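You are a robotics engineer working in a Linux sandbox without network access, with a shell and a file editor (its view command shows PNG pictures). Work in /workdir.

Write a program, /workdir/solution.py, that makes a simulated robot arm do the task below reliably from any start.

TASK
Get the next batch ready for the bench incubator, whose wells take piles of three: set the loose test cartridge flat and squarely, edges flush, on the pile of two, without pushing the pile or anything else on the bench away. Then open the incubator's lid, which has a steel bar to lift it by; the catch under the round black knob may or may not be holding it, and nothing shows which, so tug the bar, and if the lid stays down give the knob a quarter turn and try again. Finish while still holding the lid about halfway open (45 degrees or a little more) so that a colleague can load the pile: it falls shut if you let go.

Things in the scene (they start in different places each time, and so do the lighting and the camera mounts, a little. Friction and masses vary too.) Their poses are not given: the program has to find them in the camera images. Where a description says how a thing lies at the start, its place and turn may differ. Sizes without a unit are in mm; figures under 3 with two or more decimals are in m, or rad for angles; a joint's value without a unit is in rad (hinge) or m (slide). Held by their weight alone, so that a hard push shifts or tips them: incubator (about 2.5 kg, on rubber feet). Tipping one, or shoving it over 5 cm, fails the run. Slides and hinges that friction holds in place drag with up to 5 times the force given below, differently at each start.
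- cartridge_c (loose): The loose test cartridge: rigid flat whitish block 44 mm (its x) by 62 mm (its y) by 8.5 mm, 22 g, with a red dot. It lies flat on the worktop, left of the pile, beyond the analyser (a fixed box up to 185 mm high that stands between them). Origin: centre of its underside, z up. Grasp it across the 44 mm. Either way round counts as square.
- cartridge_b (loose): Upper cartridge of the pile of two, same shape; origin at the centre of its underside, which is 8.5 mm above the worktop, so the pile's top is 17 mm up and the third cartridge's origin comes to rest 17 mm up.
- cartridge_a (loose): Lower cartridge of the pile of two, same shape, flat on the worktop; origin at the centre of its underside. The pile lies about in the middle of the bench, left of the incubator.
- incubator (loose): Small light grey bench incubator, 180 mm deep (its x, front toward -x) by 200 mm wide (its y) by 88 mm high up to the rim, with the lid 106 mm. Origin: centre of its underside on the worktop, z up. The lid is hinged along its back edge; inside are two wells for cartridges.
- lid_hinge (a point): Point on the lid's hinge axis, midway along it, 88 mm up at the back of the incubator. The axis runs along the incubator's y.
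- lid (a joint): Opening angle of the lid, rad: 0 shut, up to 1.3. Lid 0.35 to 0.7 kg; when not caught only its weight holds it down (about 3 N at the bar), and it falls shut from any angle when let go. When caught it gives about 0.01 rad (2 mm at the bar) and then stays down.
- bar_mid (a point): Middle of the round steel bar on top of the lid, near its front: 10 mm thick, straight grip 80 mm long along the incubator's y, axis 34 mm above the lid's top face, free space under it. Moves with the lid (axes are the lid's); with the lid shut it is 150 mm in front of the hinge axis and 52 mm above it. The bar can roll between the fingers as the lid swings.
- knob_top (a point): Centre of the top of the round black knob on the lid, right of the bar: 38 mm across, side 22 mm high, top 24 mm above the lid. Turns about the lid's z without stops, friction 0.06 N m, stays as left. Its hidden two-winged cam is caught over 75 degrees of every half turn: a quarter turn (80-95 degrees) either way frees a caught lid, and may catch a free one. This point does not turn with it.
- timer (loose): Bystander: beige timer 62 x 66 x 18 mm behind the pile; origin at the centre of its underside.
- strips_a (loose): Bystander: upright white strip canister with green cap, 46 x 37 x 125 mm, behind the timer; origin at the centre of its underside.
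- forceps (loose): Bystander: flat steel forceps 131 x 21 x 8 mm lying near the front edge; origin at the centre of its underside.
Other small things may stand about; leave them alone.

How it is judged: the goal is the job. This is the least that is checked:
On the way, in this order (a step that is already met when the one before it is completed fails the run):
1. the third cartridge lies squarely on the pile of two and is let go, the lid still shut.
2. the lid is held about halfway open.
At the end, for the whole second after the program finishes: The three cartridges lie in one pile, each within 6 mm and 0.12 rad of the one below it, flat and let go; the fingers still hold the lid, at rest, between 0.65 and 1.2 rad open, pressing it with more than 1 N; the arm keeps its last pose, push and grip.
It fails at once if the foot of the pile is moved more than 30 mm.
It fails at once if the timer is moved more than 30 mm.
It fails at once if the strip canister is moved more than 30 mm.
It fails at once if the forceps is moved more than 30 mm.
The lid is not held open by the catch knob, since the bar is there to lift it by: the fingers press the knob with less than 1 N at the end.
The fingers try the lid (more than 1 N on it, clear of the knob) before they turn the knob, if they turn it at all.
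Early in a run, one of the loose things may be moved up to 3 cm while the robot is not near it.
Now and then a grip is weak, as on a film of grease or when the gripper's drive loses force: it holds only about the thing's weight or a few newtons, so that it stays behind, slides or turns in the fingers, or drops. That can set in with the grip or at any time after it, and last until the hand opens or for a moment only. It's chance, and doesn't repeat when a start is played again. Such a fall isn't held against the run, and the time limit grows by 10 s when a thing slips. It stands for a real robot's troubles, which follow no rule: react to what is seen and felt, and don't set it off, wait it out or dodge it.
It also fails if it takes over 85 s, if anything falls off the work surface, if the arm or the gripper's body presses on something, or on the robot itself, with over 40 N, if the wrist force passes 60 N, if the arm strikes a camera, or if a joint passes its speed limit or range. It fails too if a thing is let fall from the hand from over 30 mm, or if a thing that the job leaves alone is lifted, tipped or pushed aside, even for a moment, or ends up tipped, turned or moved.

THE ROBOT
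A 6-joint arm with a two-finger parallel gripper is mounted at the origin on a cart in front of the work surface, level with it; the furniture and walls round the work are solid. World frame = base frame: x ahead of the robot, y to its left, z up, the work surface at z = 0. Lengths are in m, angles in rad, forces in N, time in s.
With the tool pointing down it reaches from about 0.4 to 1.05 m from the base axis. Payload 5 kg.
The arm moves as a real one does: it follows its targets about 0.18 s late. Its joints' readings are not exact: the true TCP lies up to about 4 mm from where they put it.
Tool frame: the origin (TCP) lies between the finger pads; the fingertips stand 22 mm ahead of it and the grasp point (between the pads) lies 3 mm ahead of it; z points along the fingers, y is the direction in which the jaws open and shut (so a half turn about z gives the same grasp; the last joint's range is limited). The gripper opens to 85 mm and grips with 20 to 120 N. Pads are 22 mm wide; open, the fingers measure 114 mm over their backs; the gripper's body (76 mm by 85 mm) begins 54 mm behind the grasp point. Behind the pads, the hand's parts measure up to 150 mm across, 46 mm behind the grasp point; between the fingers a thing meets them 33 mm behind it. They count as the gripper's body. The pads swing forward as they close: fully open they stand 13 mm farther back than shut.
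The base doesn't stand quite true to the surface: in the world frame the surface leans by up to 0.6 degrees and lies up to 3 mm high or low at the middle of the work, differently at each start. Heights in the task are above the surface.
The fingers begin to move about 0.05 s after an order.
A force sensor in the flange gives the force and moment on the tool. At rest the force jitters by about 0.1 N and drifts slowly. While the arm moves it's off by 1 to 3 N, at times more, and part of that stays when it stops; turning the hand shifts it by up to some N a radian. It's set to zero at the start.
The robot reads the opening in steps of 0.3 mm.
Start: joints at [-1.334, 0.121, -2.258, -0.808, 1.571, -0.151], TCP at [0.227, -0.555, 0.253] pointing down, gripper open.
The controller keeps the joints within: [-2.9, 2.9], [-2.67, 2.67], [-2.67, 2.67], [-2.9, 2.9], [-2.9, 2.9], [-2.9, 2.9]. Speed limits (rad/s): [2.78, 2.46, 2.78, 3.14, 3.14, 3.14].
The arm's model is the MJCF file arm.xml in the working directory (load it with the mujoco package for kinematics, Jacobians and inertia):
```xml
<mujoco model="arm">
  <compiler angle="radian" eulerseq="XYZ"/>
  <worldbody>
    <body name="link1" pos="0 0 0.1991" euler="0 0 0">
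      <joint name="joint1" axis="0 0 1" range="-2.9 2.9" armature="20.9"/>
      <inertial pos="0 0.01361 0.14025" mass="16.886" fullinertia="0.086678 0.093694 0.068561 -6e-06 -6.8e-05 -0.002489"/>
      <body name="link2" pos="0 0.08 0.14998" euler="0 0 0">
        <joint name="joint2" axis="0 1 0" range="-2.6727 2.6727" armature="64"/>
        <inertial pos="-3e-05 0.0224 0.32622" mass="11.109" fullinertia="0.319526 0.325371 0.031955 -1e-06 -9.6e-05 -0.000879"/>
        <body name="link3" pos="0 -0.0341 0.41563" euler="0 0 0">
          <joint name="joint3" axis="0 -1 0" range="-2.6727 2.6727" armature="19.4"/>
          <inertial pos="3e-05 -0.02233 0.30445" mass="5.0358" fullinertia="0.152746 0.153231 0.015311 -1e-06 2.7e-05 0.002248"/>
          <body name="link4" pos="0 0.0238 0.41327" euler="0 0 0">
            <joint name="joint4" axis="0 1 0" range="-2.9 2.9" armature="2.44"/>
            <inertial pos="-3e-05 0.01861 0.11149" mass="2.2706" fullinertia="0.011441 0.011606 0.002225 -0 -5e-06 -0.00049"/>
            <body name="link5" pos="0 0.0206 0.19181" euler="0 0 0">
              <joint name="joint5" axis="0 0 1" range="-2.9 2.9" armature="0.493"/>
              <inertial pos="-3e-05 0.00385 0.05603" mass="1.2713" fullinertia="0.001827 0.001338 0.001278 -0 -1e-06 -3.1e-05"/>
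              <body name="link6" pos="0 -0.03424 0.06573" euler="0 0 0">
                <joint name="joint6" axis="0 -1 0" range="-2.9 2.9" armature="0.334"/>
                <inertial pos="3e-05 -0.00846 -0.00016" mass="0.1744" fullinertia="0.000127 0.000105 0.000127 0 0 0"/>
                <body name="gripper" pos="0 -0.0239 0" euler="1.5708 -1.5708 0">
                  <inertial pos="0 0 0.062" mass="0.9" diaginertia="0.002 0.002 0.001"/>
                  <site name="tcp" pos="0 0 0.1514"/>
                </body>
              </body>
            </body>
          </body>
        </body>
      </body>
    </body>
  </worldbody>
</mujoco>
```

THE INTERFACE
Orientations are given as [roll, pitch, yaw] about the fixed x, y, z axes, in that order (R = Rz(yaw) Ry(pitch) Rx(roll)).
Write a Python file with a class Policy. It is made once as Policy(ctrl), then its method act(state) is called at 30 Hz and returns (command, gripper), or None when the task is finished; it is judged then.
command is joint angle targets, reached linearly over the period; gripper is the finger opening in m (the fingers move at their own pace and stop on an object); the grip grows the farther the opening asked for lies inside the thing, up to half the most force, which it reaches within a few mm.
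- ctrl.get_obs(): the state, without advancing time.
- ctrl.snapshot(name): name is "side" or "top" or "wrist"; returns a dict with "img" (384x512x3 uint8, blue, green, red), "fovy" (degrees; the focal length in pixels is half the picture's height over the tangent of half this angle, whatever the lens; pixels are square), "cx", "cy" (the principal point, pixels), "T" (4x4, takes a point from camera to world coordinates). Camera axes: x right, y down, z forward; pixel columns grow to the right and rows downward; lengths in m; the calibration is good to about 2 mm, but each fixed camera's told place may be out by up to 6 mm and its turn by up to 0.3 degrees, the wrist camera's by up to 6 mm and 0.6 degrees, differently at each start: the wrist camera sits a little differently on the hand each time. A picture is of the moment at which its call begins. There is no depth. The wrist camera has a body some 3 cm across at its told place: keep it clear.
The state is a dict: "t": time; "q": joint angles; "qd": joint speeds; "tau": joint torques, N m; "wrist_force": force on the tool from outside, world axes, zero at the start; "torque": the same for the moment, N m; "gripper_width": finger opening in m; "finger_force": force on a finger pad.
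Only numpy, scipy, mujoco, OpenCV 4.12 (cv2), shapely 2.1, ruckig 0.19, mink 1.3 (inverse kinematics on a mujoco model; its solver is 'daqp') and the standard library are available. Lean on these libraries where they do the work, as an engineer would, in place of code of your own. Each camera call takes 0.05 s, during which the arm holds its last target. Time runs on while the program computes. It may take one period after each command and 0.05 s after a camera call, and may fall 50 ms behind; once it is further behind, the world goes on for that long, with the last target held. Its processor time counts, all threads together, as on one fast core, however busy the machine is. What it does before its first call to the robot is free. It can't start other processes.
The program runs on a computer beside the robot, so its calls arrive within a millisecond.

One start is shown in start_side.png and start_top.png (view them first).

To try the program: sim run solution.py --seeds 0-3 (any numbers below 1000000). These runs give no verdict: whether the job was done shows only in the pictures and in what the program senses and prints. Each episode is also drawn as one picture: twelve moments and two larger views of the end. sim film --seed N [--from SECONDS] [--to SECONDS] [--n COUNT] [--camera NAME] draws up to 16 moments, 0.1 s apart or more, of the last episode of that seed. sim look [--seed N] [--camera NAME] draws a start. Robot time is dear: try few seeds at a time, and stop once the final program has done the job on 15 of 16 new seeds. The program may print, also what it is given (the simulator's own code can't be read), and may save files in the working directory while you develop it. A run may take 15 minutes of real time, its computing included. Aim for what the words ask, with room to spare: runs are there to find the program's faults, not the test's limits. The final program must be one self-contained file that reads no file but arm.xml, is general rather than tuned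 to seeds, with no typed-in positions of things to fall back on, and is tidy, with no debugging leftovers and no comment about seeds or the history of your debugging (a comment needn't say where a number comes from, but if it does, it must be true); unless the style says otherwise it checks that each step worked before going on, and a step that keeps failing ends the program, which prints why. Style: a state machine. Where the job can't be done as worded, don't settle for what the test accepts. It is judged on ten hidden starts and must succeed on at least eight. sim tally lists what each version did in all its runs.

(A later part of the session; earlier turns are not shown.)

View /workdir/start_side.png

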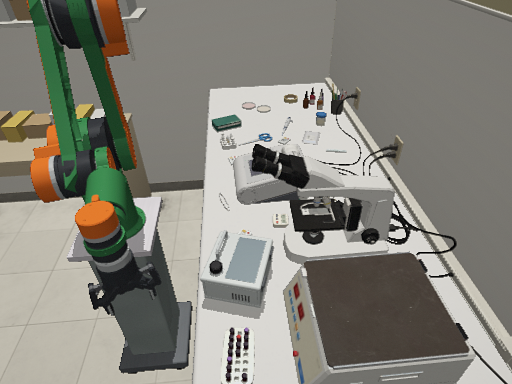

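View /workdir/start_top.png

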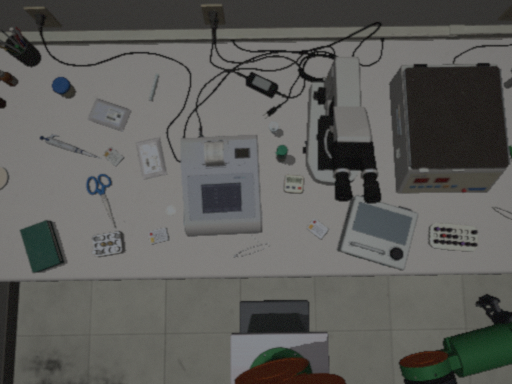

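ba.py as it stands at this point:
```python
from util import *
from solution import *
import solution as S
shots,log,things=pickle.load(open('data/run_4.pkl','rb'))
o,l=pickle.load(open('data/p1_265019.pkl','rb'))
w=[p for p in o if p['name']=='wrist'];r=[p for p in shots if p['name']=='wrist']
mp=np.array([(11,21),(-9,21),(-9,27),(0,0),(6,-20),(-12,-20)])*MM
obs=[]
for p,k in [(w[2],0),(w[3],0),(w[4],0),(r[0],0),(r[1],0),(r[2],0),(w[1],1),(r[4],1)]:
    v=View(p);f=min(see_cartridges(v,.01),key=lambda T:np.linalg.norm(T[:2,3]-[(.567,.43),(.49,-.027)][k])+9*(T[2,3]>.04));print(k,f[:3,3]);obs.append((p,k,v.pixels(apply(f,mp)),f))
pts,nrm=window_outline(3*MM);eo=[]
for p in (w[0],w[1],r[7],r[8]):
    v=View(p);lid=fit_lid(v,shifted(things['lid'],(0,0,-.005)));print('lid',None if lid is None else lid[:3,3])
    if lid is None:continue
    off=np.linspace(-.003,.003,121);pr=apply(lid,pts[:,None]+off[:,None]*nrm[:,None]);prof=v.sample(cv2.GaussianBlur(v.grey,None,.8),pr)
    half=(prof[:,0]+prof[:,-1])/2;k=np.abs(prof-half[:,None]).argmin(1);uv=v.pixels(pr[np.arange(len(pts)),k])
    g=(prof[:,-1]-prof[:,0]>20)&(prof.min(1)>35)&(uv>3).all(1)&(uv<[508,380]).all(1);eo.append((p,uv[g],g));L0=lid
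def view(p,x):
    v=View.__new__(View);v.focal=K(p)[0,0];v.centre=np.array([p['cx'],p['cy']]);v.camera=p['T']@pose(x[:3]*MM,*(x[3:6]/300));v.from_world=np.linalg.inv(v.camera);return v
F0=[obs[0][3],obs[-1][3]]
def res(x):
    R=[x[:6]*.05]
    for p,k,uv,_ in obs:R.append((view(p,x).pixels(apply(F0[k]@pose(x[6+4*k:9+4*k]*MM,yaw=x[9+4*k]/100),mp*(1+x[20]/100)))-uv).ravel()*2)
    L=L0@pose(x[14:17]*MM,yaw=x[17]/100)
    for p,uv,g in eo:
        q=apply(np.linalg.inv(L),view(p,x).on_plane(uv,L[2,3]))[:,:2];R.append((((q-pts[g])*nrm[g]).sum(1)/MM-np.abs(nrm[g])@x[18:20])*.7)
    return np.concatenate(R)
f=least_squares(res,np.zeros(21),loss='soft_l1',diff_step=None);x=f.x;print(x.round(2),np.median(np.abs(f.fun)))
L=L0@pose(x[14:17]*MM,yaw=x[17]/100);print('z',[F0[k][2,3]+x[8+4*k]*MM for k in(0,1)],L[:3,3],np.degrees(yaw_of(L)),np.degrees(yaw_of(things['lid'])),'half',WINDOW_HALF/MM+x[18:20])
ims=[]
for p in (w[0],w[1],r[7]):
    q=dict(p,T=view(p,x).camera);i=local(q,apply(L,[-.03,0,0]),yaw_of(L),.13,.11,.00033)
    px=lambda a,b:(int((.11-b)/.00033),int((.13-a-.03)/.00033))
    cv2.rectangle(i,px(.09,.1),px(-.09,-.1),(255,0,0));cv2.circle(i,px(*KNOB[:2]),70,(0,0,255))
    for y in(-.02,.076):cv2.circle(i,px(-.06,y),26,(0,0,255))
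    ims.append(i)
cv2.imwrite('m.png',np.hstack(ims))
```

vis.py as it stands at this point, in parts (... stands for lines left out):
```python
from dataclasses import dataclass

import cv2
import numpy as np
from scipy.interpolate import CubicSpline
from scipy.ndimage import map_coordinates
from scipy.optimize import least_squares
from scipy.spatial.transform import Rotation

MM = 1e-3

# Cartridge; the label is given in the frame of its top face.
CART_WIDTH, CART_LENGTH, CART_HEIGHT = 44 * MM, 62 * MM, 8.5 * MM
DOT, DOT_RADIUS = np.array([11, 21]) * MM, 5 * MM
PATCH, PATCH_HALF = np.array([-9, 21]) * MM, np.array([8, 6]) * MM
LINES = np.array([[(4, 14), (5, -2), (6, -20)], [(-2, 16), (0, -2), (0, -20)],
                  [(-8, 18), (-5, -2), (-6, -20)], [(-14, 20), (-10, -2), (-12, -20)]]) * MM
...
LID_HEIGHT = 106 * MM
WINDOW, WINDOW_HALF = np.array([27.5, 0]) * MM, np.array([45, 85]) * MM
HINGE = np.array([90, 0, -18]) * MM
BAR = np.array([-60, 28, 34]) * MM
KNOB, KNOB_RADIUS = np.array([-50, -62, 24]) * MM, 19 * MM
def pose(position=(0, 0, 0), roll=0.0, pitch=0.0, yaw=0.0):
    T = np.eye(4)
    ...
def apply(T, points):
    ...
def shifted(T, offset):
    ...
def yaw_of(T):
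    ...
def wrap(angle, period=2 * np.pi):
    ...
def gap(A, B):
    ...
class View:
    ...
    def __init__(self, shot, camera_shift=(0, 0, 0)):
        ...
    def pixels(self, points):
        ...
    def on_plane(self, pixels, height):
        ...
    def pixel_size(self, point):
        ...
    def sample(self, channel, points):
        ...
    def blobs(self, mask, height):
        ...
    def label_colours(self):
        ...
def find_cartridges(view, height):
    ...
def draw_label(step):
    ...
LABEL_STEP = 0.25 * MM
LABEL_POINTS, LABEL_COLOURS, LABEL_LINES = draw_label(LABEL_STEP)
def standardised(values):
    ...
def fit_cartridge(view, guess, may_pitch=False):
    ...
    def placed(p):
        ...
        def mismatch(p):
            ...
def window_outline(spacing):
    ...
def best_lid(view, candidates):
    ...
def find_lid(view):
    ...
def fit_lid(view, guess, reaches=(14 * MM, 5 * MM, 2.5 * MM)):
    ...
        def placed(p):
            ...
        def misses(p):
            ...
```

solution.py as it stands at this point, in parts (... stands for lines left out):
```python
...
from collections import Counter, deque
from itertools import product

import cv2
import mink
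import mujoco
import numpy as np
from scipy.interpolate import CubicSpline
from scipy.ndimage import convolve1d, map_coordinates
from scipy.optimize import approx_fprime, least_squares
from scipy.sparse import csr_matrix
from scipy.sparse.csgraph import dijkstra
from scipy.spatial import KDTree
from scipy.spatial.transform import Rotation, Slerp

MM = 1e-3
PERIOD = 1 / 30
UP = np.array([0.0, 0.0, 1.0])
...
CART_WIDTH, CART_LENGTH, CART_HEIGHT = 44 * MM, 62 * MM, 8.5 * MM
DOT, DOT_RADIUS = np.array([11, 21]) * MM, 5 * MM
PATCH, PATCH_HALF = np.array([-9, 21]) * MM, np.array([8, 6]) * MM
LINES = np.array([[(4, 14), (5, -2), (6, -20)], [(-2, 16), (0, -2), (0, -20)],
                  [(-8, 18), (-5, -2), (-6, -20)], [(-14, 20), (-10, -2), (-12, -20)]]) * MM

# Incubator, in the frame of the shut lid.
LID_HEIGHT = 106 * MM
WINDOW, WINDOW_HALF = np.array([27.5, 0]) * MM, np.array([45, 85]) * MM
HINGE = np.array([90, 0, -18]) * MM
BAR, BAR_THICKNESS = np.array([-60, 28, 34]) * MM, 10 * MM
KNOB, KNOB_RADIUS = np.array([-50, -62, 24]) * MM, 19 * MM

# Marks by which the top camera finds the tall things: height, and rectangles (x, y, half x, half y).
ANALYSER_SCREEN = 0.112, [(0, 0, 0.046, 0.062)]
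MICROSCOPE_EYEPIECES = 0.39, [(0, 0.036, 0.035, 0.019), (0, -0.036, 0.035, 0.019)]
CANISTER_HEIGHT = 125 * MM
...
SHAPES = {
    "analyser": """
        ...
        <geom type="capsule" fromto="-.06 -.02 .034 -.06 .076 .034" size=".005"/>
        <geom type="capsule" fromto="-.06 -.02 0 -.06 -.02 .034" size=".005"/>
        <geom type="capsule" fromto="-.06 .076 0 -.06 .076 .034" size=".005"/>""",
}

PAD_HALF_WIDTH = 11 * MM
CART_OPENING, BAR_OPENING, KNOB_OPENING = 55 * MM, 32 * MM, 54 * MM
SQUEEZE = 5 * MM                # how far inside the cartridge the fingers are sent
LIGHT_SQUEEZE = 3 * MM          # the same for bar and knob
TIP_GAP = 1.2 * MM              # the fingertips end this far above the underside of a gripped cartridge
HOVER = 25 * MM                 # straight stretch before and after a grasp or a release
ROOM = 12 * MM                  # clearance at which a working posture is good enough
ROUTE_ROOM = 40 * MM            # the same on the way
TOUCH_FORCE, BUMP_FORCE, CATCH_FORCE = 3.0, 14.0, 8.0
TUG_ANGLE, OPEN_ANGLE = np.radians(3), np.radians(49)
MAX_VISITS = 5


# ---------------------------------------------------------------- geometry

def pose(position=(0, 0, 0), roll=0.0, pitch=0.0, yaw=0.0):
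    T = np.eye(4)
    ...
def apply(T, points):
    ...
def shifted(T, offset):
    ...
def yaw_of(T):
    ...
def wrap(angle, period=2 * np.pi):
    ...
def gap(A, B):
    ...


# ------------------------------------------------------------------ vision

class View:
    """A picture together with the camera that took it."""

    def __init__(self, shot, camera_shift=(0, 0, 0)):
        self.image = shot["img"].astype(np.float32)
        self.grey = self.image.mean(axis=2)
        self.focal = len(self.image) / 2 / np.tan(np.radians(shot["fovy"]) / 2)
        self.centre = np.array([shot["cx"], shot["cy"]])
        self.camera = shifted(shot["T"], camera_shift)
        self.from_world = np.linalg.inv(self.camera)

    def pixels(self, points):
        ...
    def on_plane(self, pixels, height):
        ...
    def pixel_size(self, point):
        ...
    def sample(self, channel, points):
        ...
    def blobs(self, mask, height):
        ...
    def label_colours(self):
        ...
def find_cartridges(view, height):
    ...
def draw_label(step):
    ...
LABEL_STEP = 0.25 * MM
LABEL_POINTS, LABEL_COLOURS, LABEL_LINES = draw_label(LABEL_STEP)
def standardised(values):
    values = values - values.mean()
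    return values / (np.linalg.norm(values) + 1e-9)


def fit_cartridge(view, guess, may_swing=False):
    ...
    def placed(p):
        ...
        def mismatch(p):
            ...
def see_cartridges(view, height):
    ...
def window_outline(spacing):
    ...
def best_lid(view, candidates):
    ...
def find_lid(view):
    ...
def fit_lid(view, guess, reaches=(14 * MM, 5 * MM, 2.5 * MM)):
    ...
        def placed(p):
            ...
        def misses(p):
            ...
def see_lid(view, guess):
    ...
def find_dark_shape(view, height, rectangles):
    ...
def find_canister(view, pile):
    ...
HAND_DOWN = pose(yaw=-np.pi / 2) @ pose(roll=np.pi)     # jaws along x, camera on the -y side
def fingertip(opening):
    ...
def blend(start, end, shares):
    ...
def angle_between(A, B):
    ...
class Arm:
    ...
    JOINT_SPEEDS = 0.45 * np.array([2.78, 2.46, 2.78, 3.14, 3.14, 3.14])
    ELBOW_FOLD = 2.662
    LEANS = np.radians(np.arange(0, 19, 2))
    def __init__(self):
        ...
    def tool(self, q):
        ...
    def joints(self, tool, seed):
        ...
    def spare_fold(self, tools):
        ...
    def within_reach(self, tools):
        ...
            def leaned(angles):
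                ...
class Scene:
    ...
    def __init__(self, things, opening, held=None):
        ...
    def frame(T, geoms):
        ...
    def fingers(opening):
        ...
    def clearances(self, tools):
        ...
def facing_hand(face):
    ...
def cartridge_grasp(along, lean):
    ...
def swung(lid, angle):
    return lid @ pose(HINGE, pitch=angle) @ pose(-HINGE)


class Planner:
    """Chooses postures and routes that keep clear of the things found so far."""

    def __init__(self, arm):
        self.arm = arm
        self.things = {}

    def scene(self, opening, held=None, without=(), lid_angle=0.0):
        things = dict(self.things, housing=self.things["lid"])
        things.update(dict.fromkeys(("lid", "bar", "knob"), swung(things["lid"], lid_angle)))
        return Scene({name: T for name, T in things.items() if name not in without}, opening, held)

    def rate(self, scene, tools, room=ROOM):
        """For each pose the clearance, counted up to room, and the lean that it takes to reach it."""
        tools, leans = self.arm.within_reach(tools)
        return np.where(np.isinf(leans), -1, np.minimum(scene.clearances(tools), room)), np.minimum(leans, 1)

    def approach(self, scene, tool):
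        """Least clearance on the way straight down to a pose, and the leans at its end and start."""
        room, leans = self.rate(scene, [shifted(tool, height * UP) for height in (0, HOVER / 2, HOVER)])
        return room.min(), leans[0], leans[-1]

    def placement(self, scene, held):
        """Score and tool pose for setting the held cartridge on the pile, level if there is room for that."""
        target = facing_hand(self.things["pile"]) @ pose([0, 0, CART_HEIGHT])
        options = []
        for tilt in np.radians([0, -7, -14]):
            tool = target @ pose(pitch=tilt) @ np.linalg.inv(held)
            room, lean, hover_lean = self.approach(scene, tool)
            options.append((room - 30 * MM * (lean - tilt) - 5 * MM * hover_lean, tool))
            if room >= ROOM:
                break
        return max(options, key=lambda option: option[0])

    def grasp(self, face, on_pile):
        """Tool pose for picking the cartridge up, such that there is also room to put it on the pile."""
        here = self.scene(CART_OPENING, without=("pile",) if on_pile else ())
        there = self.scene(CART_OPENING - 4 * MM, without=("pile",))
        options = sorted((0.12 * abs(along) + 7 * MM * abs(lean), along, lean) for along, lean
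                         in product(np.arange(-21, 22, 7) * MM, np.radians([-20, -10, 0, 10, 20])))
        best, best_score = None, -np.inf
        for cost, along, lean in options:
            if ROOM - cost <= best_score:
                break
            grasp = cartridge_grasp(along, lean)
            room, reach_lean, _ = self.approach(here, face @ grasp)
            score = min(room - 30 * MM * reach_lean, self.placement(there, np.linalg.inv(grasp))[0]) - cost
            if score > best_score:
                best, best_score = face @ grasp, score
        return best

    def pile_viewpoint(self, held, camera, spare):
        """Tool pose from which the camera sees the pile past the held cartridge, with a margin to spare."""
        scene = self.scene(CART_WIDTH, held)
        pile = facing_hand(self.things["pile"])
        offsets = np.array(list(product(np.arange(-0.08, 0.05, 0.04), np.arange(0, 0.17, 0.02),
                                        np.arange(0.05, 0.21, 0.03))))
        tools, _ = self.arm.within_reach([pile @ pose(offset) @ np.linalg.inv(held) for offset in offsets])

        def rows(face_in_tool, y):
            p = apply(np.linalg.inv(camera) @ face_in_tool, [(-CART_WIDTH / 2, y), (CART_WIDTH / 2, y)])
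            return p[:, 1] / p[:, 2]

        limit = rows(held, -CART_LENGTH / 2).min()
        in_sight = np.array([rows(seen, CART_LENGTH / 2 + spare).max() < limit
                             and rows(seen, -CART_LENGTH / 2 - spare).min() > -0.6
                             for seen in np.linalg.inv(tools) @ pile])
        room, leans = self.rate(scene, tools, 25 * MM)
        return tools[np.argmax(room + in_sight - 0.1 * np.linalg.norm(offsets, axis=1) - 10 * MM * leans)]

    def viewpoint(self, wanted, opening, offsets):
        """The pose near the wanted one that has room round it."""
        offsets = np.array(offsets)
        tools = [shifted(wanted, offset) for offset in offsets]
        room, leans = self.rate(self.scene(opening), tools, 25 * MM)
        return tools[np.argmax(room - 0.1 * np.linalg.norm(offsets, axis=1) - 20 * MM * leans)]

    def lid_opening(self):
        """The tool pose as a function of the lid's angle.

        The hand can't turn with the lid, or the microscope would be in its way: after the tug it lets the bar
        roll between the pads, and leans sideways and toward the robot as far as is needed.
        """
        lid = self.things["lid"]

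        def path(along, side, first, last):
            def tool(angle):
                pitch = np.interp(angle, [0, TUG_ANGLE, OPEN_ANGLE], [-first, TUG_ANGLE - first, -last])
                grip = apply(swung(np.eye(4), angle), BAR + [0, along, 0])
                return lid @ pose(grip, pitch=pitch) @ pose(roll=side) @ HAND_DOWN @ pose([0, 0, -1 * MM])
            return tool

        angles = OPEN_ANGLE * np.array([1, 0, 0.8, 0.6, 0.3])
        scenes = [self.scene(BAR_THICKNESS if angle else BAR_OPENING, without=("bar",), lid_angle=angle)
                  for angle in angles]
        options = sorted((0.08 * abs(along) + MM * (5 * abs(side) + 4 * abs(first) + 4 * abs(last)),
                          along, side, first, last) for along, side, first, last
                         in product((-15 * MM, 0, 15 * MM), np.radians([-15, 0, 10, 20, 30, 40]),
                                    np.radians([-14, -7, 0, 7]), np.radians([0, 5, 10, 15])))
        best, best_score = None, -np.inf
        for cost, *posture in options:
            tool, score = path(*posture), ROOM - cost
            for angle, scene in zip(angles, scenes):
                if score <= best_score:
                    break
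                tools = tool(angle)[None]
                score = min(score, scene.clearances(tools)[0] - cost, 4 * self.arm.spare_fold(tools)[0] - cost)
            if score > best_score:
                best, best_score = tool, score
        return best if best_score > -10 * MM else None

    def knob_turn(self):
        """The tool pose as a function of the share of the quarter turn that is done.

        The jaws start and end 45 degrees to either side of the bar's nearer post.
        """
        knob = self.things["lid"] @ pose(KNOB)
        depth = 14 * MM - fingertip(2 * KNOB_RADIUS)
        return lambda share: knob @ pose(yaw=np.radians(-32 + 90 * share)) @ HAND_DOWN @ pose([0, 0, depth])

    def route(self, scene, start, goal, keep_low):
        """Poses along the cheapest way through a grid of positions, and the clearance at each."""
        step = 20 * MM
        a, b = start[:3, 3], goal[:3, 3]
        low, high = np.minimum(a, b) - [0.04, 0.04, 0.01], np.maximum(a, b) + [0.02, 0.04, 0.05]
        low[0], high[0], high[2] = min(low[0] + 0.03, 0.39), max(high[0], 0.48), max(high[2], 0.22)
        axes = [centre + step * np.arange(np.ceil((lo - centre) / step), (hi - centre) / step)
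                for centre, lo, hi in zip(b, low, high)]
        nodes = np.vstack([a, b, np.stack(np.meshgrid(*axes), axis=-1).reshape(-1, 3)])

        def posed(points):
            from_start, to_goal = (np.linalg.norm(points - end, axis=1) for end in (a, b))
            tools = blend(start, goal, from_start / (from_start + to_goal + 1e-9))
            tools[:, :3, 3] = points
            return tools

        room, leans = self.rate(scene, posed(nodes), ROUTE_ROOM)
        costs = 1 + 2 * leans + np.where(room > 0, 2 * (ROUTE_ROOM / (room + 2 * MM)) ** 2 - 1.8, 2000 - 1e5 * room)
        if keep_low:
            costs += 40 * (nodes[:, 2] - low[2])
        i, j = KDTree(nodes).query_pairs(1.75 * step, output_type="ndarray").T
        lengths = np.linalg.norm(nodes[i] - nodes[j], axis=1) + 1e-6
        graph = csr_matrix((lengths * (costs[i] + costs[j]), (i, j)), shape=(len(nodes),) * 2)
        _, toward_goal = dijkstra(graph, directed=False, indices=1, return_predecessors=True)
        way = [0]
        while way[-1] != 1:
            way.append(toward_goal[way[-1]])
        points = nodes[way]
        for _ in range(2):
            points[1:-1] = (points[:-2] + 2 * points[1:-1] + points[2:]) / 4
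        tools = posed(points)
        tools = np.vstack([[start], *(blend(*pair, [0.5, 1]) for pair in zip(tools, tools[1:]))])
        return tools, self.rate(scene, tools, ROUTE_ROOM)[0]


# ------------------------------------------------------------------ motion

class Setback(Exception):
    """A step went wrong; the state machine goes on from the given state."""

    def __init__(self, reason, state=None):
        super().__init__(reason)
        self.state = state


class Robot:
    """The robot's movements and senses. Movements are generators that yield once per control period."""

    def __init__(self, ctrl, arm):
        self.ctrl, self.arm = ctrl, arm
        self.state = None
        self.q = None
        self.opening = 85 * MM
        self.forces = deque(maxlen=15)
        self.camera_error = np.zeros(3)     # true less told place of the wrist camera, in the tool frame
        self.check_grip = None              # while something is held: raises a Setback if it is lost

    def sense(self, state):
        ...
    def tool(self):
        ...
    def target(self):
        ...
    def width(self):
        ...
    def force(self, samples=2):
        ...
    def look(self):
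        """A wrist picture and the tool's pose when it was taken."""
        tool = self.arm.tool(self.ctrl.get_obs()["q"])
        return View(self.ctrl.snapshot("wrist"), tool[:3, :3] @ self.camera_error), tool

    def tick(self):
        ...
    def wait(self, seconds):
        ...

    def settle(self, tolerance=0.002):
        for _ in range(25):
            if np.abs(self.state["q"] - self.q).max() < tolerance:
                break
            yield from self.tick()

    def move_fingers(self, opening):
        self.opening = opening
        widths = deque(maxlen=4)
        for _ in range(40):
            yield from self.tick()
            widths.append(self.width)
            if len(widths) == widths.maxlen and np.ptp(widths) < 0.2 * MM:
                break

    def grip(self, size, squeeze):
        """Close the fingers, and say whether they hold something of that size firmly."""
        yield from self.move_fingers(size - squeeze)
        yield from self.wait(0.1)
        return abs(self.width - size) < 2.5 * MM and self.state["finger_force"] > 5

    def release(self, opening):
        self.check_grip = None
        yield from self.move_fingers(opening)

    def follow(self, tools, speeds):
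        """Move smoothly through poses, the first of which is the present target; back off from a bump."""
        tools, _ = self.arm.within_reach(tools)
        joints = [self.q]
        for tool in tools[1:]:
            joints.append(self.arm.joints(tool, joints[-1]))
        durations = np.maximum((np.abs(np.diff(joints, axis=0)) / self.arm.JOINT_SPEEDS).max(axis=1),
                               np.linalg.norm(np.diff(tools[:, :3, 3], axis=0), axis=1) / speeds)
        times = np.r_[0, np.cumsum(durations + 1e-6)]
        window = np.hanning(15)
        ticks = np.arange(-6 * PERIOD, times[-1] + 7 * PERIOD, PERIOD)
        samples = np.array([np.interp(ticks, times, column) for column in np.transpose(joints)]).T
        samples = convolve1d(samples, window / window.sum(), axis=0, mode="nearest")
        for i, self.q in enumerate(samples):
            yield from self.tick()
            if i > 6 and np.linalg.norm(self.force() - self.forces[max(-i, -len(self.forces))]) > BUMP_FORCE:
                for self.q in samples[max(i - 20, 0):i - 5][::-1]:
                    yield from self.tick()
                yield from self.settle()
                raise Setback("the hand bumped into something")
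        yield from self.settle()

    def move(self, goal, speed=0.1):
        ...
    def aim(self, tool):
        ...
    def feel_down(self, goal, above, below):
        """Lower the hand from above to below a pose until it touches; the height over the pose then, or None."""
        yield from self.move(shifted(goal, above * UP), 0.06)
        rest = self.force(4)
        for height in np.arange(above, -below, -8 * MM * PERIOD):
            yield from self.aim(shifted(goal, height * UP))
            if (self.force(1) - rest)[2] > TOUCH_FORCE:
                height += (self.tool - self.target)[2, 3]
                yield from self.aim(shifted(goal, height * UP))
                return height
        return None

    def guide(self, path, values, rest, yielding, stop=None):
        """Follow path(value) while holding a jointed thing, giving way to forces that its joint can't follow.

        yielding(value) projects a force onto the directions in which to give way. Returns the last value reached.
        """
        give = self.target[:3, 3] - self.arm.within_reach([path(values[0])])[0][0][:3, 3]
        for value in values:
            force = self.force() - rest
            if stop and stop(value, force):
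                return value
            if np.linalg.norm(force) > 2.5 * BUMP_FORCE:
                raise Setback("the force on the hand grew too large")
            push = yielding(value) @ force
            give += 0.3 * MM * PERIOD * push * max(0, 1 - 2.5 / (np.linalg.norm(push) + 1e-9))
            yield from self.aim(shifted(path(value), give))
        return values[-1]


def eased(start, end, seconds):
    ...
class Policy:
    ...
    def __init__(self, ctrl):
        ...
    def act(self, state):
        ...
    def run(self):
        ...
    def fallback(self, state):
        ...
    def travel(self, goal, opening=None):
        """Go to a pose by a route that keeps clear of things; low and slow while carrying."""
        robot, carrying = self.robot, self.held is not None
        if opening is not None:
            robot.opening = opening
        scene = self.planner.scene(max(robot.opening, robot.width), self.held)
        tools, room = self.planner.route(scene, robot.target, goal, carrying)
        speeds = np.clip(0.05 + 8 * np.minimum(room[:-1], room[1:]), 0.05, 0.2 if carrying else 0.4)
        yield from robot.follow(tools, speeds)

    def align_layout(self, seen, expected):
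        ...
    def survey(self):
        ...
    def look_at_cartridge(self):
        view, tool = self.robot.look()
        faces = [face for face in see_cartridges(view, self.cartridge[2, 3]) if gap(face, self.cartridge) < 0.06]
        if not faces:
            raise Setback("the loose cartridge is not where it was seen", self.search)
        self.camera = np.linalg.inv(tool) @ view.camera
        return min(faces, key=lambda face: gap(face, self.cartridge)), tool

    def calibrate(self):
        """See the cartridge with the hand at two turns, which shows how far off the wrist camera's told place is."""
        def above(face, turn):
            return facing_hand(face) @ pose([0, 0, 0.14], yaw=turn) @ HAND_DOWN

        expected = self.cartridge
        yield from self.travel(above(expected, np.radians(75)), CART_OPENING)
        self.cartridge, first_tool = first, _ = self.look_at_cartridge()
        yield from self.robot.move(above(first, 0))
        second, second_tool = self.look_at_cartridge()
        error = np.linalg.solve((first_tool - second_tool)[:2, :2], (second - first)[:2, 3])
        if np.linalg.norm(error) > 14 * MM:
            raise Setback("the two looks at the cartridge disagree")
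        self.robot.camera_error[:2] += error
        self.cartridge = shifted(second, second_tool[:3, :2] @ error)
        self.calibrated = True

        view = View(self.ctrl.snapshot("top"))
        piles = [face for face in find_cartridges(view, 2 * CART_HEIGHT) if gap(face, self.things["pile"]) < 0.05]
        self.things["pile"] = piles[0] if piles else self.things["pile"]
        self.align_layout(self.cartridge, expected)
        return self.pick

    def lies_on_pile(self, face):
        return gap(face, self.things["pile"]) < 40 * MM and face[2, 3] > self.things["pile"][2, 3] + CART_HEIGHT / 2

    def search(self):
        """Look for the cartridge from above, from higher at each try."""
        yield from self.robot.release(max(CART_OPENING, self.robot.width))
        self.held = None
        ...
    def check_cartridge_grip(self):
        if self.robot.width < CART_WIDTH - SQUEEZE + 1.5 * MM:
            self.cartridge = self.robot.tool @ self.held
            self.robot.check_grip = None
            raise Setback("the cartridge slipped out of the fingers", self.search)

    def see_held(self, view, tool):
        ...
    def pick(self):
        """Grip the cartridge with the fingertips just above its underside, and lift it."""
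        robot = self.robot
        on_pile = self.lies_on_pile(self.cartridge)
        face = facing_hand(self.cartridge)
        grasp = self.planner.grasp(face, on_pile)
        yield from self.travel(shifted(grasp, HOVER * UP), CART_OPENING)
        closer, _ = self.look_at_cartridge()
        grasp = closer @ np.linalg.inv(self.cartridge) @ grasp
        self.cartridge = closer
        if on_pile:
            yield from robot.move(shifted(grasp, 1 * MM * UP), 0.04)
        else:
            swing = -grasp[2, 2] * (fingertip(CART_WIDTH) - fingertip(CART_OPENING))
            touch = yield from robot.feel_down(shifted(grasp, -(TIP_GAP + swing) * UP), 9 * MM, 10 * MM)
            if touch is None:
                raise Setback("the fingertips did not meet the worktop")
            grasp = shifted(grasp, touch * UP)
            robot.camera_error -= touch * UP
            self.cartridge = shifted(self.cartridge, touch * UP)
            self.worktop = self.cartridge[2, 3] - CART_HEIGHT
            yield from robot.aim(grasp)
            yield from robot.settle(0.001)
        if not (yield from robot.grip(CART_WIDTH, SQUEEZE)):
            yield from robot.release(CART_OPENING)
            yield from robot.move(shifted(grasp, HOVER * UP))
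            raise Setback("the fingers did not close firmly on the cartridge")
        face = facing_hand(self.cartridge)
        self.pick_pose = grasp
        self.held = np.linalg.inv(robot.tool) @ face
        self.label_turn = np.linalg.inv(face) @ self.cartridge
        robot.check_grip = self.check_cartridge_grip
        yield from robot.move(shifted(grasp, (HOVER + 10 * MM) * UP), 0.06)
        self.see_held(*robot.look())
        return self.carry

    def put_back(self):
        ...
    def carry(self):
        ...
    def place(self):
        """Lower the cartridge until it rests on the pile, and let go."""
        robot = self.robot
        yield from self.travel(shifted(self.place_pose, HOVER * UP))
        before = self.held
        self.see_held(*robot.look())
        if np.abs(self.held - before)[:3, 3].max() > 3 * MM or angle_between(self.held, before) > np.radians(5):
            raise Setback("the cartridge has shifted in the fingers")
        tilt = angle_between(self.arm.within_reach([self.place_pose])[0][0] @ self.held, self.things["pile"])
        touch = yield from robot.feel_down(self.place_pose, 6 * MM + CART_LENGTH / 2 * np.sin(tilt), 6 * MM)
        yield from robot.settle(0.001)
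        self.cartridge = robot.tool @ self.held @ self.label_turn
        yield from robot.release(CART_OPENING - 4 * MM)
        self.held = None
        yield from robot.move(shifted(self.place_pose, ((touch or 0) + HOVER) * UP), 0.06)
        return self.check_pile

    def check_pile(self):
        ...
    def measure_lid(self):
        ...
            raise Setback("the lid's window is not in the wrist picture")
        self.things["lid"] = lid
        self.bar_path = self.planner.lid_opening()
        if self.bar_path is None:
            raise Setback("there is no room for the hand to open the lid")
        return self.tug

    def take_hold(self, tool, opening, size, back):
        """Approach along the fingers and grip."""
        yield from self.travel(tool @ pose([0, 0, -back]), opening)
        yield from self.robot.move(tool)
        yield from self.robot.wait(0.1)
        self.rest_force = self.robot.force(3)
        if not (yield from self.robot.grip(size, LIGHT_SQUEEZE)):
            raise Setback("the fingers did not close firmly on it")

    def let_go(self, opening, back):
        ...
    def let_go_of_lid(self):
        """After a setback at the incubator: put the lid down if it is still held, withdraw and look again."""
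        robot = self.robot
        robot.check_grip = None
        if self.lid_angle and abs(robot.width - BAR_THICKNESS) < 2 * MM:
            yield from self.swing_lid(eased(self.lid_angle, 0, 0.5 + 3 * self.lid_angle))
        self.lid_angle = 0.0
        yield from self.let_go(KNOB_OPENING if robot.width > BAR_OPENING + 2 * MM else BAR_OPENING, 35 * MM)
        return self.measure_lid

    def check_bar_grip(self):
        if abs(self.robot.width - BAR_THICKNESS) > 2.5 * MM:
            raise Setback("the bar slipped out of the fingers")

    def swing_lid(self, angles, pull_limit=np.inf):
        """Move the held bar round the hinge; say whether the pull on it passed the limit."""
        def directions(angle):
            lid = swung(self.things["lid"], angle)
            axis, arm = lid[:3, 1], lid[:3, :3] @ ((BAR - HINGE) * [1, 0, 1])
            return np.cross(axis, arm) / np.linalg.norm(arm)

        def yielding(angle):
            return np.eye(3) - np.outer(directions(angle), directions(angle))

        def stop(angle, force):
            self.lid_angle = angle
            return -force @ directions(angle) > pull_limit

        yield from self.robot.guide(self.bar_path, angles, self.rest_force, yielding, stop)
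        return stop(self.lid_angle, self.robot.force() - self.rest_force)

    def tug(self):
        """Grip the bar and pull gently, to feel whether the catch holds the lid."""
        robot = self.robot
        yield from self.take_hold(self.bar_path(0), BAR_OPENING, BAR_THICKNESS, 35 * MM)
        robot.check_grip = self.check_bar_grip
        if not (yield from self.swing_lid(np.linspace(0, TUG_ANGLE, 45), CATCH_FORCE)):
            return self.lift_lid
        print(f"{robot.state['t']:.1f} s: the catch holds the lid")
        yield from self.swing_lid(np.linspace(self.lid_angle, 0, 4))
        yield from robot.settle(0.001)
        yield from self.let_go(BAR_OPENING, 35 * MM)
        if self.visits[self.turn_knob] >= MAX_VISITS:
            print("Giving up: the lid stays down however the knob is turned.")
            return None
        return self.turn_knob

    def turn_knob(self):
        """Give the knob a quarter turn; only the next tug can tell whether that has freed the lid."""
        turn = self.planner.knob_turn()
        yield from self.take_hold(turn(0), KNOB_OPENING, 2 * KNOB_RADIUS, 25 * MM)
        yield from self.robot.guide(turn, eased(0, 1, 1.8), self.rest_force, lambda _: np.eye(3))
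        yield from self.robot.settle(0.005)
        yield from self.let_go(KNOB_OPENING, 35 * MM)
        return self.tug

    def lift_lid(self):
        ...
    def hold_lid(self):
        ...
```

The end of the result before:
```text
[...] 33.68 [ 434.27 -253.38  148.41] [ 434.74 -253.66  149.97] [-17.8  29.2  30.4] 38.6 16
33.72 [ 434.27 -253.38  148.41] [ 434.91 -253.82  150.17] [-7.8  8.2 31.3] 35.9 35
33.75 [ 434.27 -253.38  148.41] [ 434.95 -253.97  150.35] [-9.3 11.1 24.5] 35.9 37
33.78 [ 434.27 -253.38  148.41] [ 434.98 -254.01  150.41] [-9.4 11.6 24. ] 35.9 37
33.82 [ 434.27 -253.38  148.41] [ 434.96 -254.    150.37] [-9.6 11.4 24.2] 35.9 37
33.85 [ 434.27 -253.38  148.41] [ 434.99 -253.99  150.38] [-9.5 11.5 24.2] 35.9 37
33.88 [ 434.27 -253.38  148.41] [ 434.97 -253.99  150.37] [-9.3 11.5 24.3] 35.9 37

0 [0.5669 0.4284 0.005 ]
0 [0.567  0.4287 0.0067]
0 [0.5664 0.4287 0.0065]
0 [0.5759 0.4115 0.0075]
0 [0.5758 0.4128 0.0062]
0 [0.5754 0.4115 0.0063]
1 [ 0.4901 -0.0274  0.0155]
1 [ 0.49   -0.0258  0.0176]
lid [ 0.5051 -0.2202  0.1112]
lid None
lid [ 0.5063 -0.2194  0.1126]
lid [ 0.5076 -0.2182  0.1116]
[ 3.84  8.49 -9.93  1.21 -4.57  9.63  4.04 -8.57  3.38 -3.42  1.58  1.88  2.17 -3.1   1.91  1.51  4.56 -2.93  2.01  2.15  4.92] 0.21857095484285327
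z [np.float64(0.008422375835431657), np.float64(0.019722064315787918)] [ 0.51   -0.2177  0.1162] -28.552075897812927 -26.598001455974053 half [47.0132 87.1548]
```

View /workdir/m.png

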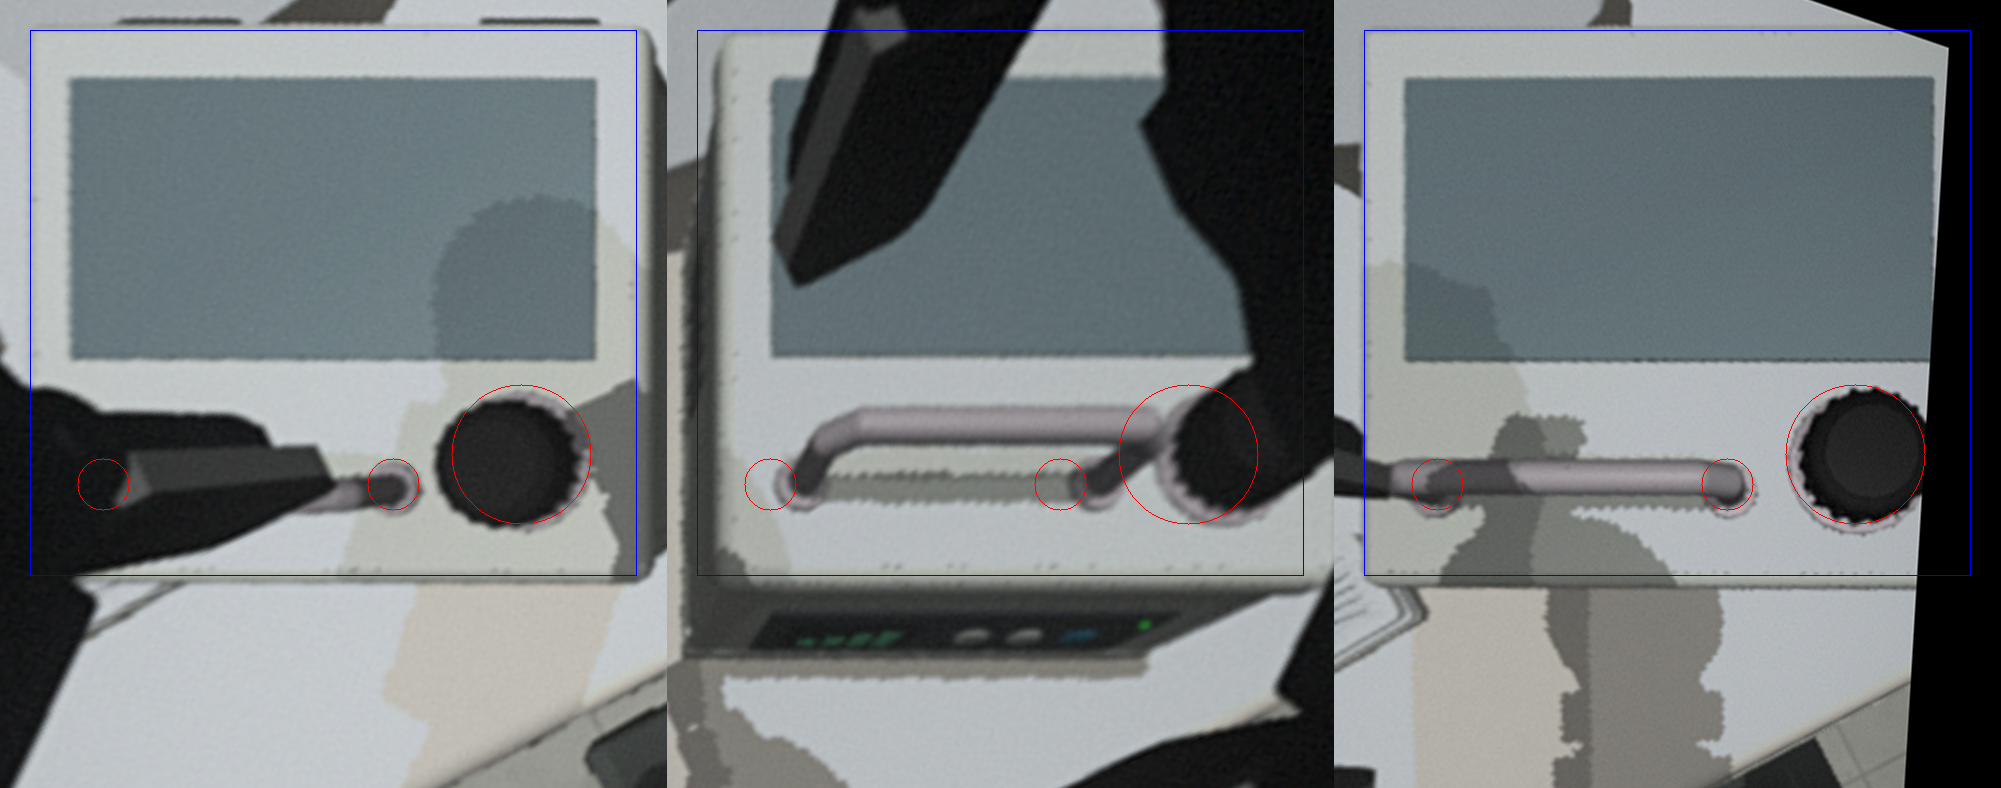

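```bash
cd /workdir; python3 - <<'E'
s=open('ba.py').read()
s=s.replace("(r[0],0),(r[1],0),(r[2],0)","(r[0],2),(r[1],2),(r[2],2)").replace("[(.567,.43),(.49,-.027)][k]","[(.567,.43),(.49,-.027),(.576,.41)][k]")
s=s.replace("F0=[obs[0][3],obs[-1][3]]","F0=[obs[0][3],obs[-1][3],obs[3][3]];I=[6,10,21]")
s=s.replace("pose(x[6+4*k:9+4*k]*MM,yaw=x[9+4*k]/100)","pose(x[I[k]:I[k]+3]*MM,yaw=x[I[k]+3]/100)").replace("np.zeros(21)","np.zeros(25)").replace("x[8+4*k]*MM for k in(0,1)","x[I[k]+2]*MM for k in(0,1,2)")
s=s.replace("lid=fit_lid(v,shifted(things['lid'],(0,0,-.005)))","lid=fit_lid(v,shifted(things['lid'],(0,.005*(p is w[1]),-.005)),(.008,.004,.0025))")
open('ba.py','w').write(s)
E
python3 ba.py
```

View /workdir/m.png

```text
0 [0.5669 0.4284 0.005 ]
0 [0.567  0.4287 0.0067]
0 [0.5664 0.4287 0.0065]
2 [0.5759 0.4115 0.0075]
2 [0.5758 0.4128 0.0062]
2 [0.5754 0.4115 0.0063]
1 [ 0.4901 -0.0274  0.0155]
1 [ 0.49   -0.0258  0.0176]
lid [ 0.5051 -0.2202  0.1112]
lid [ 0.5074 -0.2151  0.1139]
lid [ 0.5063 -0.2193  0.1126]
lid [ 0.5076 -0.2182  0.1117]
[ 0.1   1.54 -5.4   0.76 -0.69  4.88  0.9  -0.62  7.34 -1.54  0.5  -0.94  5.52 -1.44  1.79 -2.12 -0.07 -1.02  1.3   1.35 -0.12  0.48  0.32  4.91 -1.4 ] 0.12847407698079005
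z [np.float64(0.012388209150405609), np.float64(0.023076163245111022), np.float64(0.012452100249917934)] [ 0.5083 -0.2209  0.1116] -27.439837606788107 -26.598001455974053 half [46.2958 86.3541]
```

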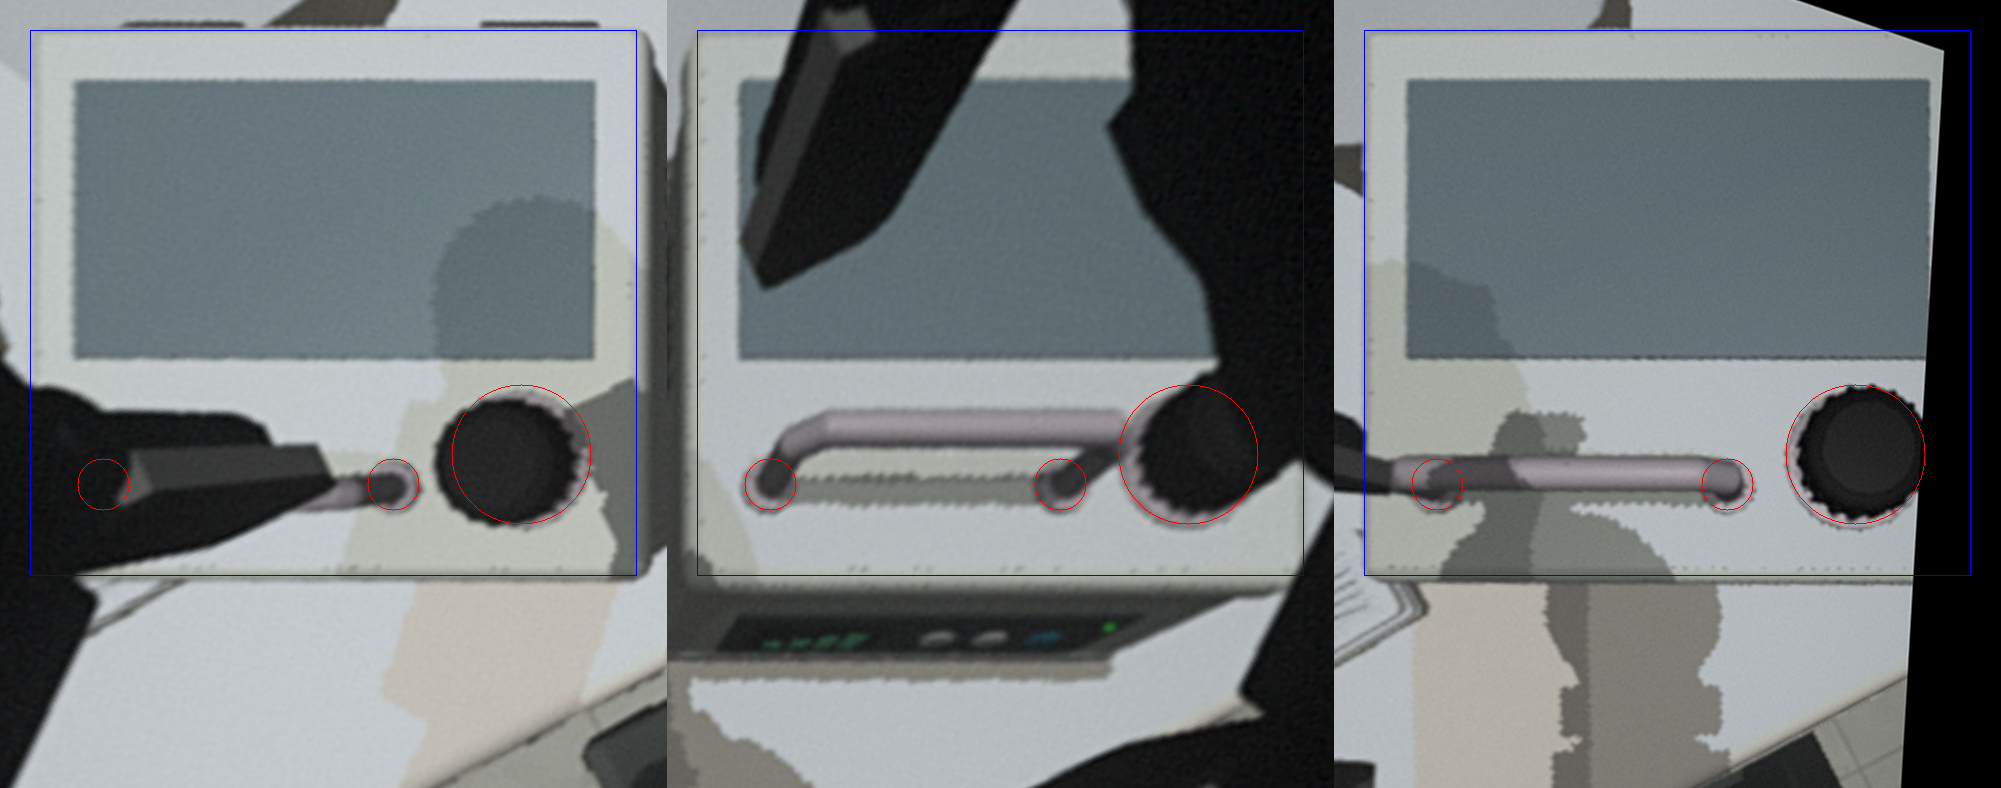

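```bash
cd /workdir; cat > ed.py <<'E'
class Ed:
    def __init__(s):s.s=open('solution.py').read()
    def r(s,a,b):
        assert s.s.count(a)==1,(s.s.count(a),a);s.s=s.s.replace(a,b)
    def between(s,a,b,new):
        i=s.s.index(a);j=s.s.index(b,i);s.s=s.s[:i]+new+s.s[j:]
    def save(s):
        open('solution.py','w').write(s.s);open('dbg.py','w').write(s.s+open('dbgtail.txt').read())
E
sed -i "s/(s.robot.camera_error\*1e3).round(1)/(s.robot.camera_error[:3,3]*1e3).round(1),round(57.3*yaw_of(s.robot.camera_error),2)/" dbgtail.txt
python3 - <<'E'
from ed import Ed
e=Ed()
e.r("np.array([45, 85]) * MM","np.array([46.2, 86.2]) * MM")
e.r("from scipy.ndimage import convolve1d, map_coordinates","from scipy.ndimage import map_coordinates")
e.between("SQUEEZE = 5 * MM","TIP_GAP =","CART_SQUEEZE, BAR_SQUEEZE, KNOB_SQUEEZE = 4 * MM, 1.8 * MM, 2.5 * MM    # how far inside a thing the fingers are sent\n")
e.r("3.0, 14.0, 8.0","2.5, 14.0, 7.5")
e.r("np.radians(3), np.radians(49)","np.radians(2.2), np.radians(49)")
e.r("def __init__(self, shot, camera_shift=(0, 0, 0)):","def __init__(self, shot, correction=np.eye(4)):")
e.r('shifted(shot["T"], camera_shift)','correction @ shot["T"]')
e.r("self.camera_error = np.zeros(3)     # true less told place of the wrist camera, in the tool frame","self.camera_error = np.eye(4)       # from the wrist camera's told pose to its true one, in the tool frame")
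e.r('tool[:3, :3] @ self.camera_error), tool','tool @ self.camera_error @ np.linalg.inv(tool)), tool')
e.r('''Movements are generators that yield once per control period."""
''','''Movements are generators that yield once per control period."""
    # The arm rings with a period of about 0.63 s. Averaging the targets over one period, with weights that fade as
    # the ringing does, keeps it from overshooting.
    SMOOTHING = np.convolve(0.25 ** (np.arange(19) / 19), np.hanning(7)[1:-1])
''')
e.between("    def move_fingers","    def release",'''    def move_fingers(self, opening):
        self.opening = opening
        yield from self.wait(0.13 + abs(opening - self.width) / 0.14)

    def grip(self, size, squeeze):
        """Close the fingers, slowly at the end, and say whether they hold something of that size firmly."""
        yield from self.move_fingers(size + 5 * MM)
        for self.opening in np.linspace(size + 5 * MM, size - squeeze, 12):
            yield from self.tick()
        yield from self.wait(0.2)
        return abs(self.width - size) < 3.5 * MM and self.state["finger_force"] > 5

    def hand_is_empty(self):
        return self.state["finger_force"] < 0.3 and self.width < self.opening + 0.6 * MM

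''')
e.between("        window = np.hanning(15)","        for i, self.q",'''        lead = (len(self.SMOOTHING) - 1) * PERIOD
        ticks = np.arange(PERIOD - lead, times[-1] + lead + PERIOD, PERIOD)
        samples = np.transpose([np.convolve(np.interp(ticks, times, column), self.SMOOTHING, "valid")
                                for column in np.transpose(joints)]) / self.SMOOTHING.sum()
''')
e.r("-8 * MM * PERIOD","-4.5 * MM * PERIOD")
e.r('''                height += (self.tool - self.target)[2, 3]
                yield from self.aim(shifted(goal, height * UP))
''','''                height += (self.tool - self.target)[2, 3]
                yield from self.aim(shifted(goal, (height + 0.3 * MM) * UP))
''')
e.r("give += 0.3 * MM","give += 0.08 * MM")
e.r("0.2 if carrying else 0.4","0.2 if carrying else 0.35")
e.between("    def calibrate(self)","        self.calibrated = True",'''    def calibrate(self):
        """See the cartridge from three poses, which shows how far the wrist camera is shifted and turned."""
        def above(aside, turn):
            return facing_hand(self.cartridge) @ pose([0, aside, 0.13], yaw=turn) @ HAND_DOWN

        expected = self.cartridge
        yield from self.travel(above(0, np.radians(75)), CART_OPENING)
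        looks = [self.look_at_cartridge()]
        self.cartridge = looks[0][0]
        for aside in 0.08, 0:
            yield from self.robot.move(above(aside, 0), 0.2)
            looks.append(self.look_at_cartridge())

        def correction(p):
            return pose([p[0] * MM, p[1] * MM, 0], yaw=p[2] / 100)

        def corrected(p):
            return np.array([tool @ correction(p) @ np.linalg.inv(tool) @ face for face, tool in looks])

        fit = least_squares(lambda p: np.diff(corrected(p)[:, :2, 3], axis=0).ravel() / MM, np.zeros(3))
        if np.abs(fit.fun).max() > 2 or np.abs(fit.x / [14, 14, 4]).max() > 1:
            raise Setback("the looks at the cartridge disagree")
        self.robot.camera_error = correction(fit.x) @ self.robot.camera_error
        self.cartridge = corrected(fit.x)[-1]
''')
e.r("if self.robot.width < CART_WIDTH - SQUEEZE + 1.5 * MM:","if self.robot.hand_is_empty():")
e.r("robot.camera_error -= touch * UP","robot.camera_error = shifted(robot.camera_error, touch * grasp[2, :3])")
e.r('''            touch = yield from robot.feel_down(shifted(grasp, -(TIP_GAP + swing) * UP), 9 * MM, 10 * MM)
''','''            doubt = 8 * MM if self.pick_pose is None else 4 * MM
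            touch = yield from robot.feel_down(shifted(grasp, -(TIP_GAP + swing) * UP), doubt, doubt + 2 * MM)
''')
e.r("robot.grip(CART_WIDTH, SQUEEZE)","robot.grip(CART_WIDTH, CART_SQUEEZE)")
e.r("6 * MM + CART_LENGTH / 2 * np.sin(tilt), 6 * MM)","4 * MM + CART_WIDTH / 2 * np.sin(tilt), 5 * MM)")
e.r("def take_hold(self, tool, opening, size, back)","def take_hold(self, tool, opening, size, squeeze, back)")
e.r("grip(size, LIGHT_SQUEEZE)","grip(size, squeeze)")
e.r("BAR_OPENING, BAR_THICKNESS, 35 * MM)","BAR_OPENING, BAR_THICKNESS, BAR_SQUEEZE, 35 * MM)")
e.r("KNOB_OPENING, 2 * KNOB_RADIUS, 25 * MM)","KNOB_OPENING, 2 * KNOB_RADIUS, KNOB_SQUEEZE, 25 * MM)")
e.r('''        if self.lid_angle and abs(robot.width - BAR_THICKNESS) < 2 * MM:
            yield from self.swing_lid(eased(self.lid_angle, 0, 0.5 + 3 * self.lid_angle))
''','''        if self.lid_angle > TUG_ANGLE and self.holds_bar():
            yield from self.swing_lid(eased(self.lid_angle, TUG_ANGLE, 0.5 + 3 * self.lid_angle))
            yield from robot.settle()
''')
e.r('''    def check_bar_grip(self):
        if abs(self.robot.width - BAR_THICKNESS) > 2.5 * MM:
''','''    def holds_bar(self):
        return not self.robot.hand_is_empty() and self.robot.width < BAR_THICKNESS + 4 * MM

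    def check_bar_grip(self):
        if not self.holds_bar():
''')
e.between("    def swing_lid","    def turn_knob",'''    def swing_lid(self, angles, pull_limit=np.inf):
        """Move the held bar round the hinge; stop and return True if the pull on it passes the limit."""
        def forward(angle):
            lid = swung(self.things["lid"], angle)
            axis, arm = lid[:3, 1], lid[:3, :3] @ ((BAR - HINGE) * [1, 0, 1])
            return np.cross(axis, arm) / np.linalg.norm(arm)

        def yielding(angle):
            return np.eye(3) - np.outer(forward(angle), forward(angle))

        def stop(angle, force):
            self.lid_angle = angle
            return -force @ forward(angle) > pull_limit

        return (yield from self.robot.guide(self.bar_path, angles, self.rest_force, yielding, stop))

    def tug(self):
        """Grip the bar and pull gently, to feel whether the catch holds the lid."""
        robot = self.robot
        yield from self.take_hold(self.bar_path(0), BAR_OPENING, BAR_THICKNESS, BAR_SQUEEZE, 35 * MM)
        robot.check_grip = self.check_bar_grip
        angles = np.r_[np.linspace(0, TUG_ANGLE, 50), np.full(6, TUG_ANGLE)]
        if not (yield from self.swing_lid(angles, CATCH_FORCE)):
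            return self.lift_lid
        print(f"{robot.state['t']:.1f} s: the catch holds the lid")
        self.lid_angle = 0.0
        yield from robot.aim(shifted(robot.tool, -0.5 * MM * UP))
        yield from self.let_go(BAR_OPENING, 35 * MM)
        if self.visits[self.turn_knob] >= MAX_VISITS:
            print("Giving up: the lid stays down however the knob is turned.")
            return None
        return self.turn_knob

''')
e.r("directions in which to give way. Returns the last value reached.","directions in which to give way.\n        Returns True if stop(value, force) ended the movement.")
e.r("                return value\n","                return True\n")
e.r("        return values[-1]\n","        return False\n")
e.save()
E
sim run dbg.py --seeds 0,32
```

```text
seed 0: ran (46.81 s, 1.11 s of it while the program computed)
  peaks (forces smoothed over 0.04 s; joint_speed as a share of its limit): {'wrist_N': 27.09, 'joint_speed': 0.45}
  printed:
    14.8 s, pick: the hand bumped into something
    22.5 s, pick: the hand bumped into something
    30.2 s, pick: the hand bumped into something
    37.8 s, pick: the hand bumped into something
    45.5 s, pick: the hand bumped into something
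    Giving up: pick keeps failing (the hand bumped into something).
    data/run_5.pkl, survey 0.0, calibrate 0.0, pick 7.9, search 14.8, pick 16.6, search 22.5, pick 24.3, search 30.2, pick 32.0, search 37.8, pick 39.6
seed 32: ran (48.37 s, 1.67 s of it while the program computed)
  peaks (forces smoothed over 0.04 s; joint_speed as a share of its limit): {'wrist_N': 43.14, 'joint_speed': 0.45}
  printed:
    15.2 s, pick: the hand bumped into something
    23.1 s, pick: the hand bumped into something
    31.1 s, pick: the hand bumped into something
    39.0 s, pick: the hand bumped into something
    47.1 s, pick: the hand bumped into something
    Giving up: pick keeps failing (the hand bumped into something).
    data/run_5.pkl, survey 0.0, calibrate 0.0, pick 8.2, search 15.2, pick 17.2, search 23.1, pick 25.1, search 31.1, pick 33.1, search 39.0, pick 41.0
seed 0 drawn, picture: /workdir/pics/film_6_0.png
seed 32 drawn, picture: /workdir/pics/film_6_32.png
2 run
```

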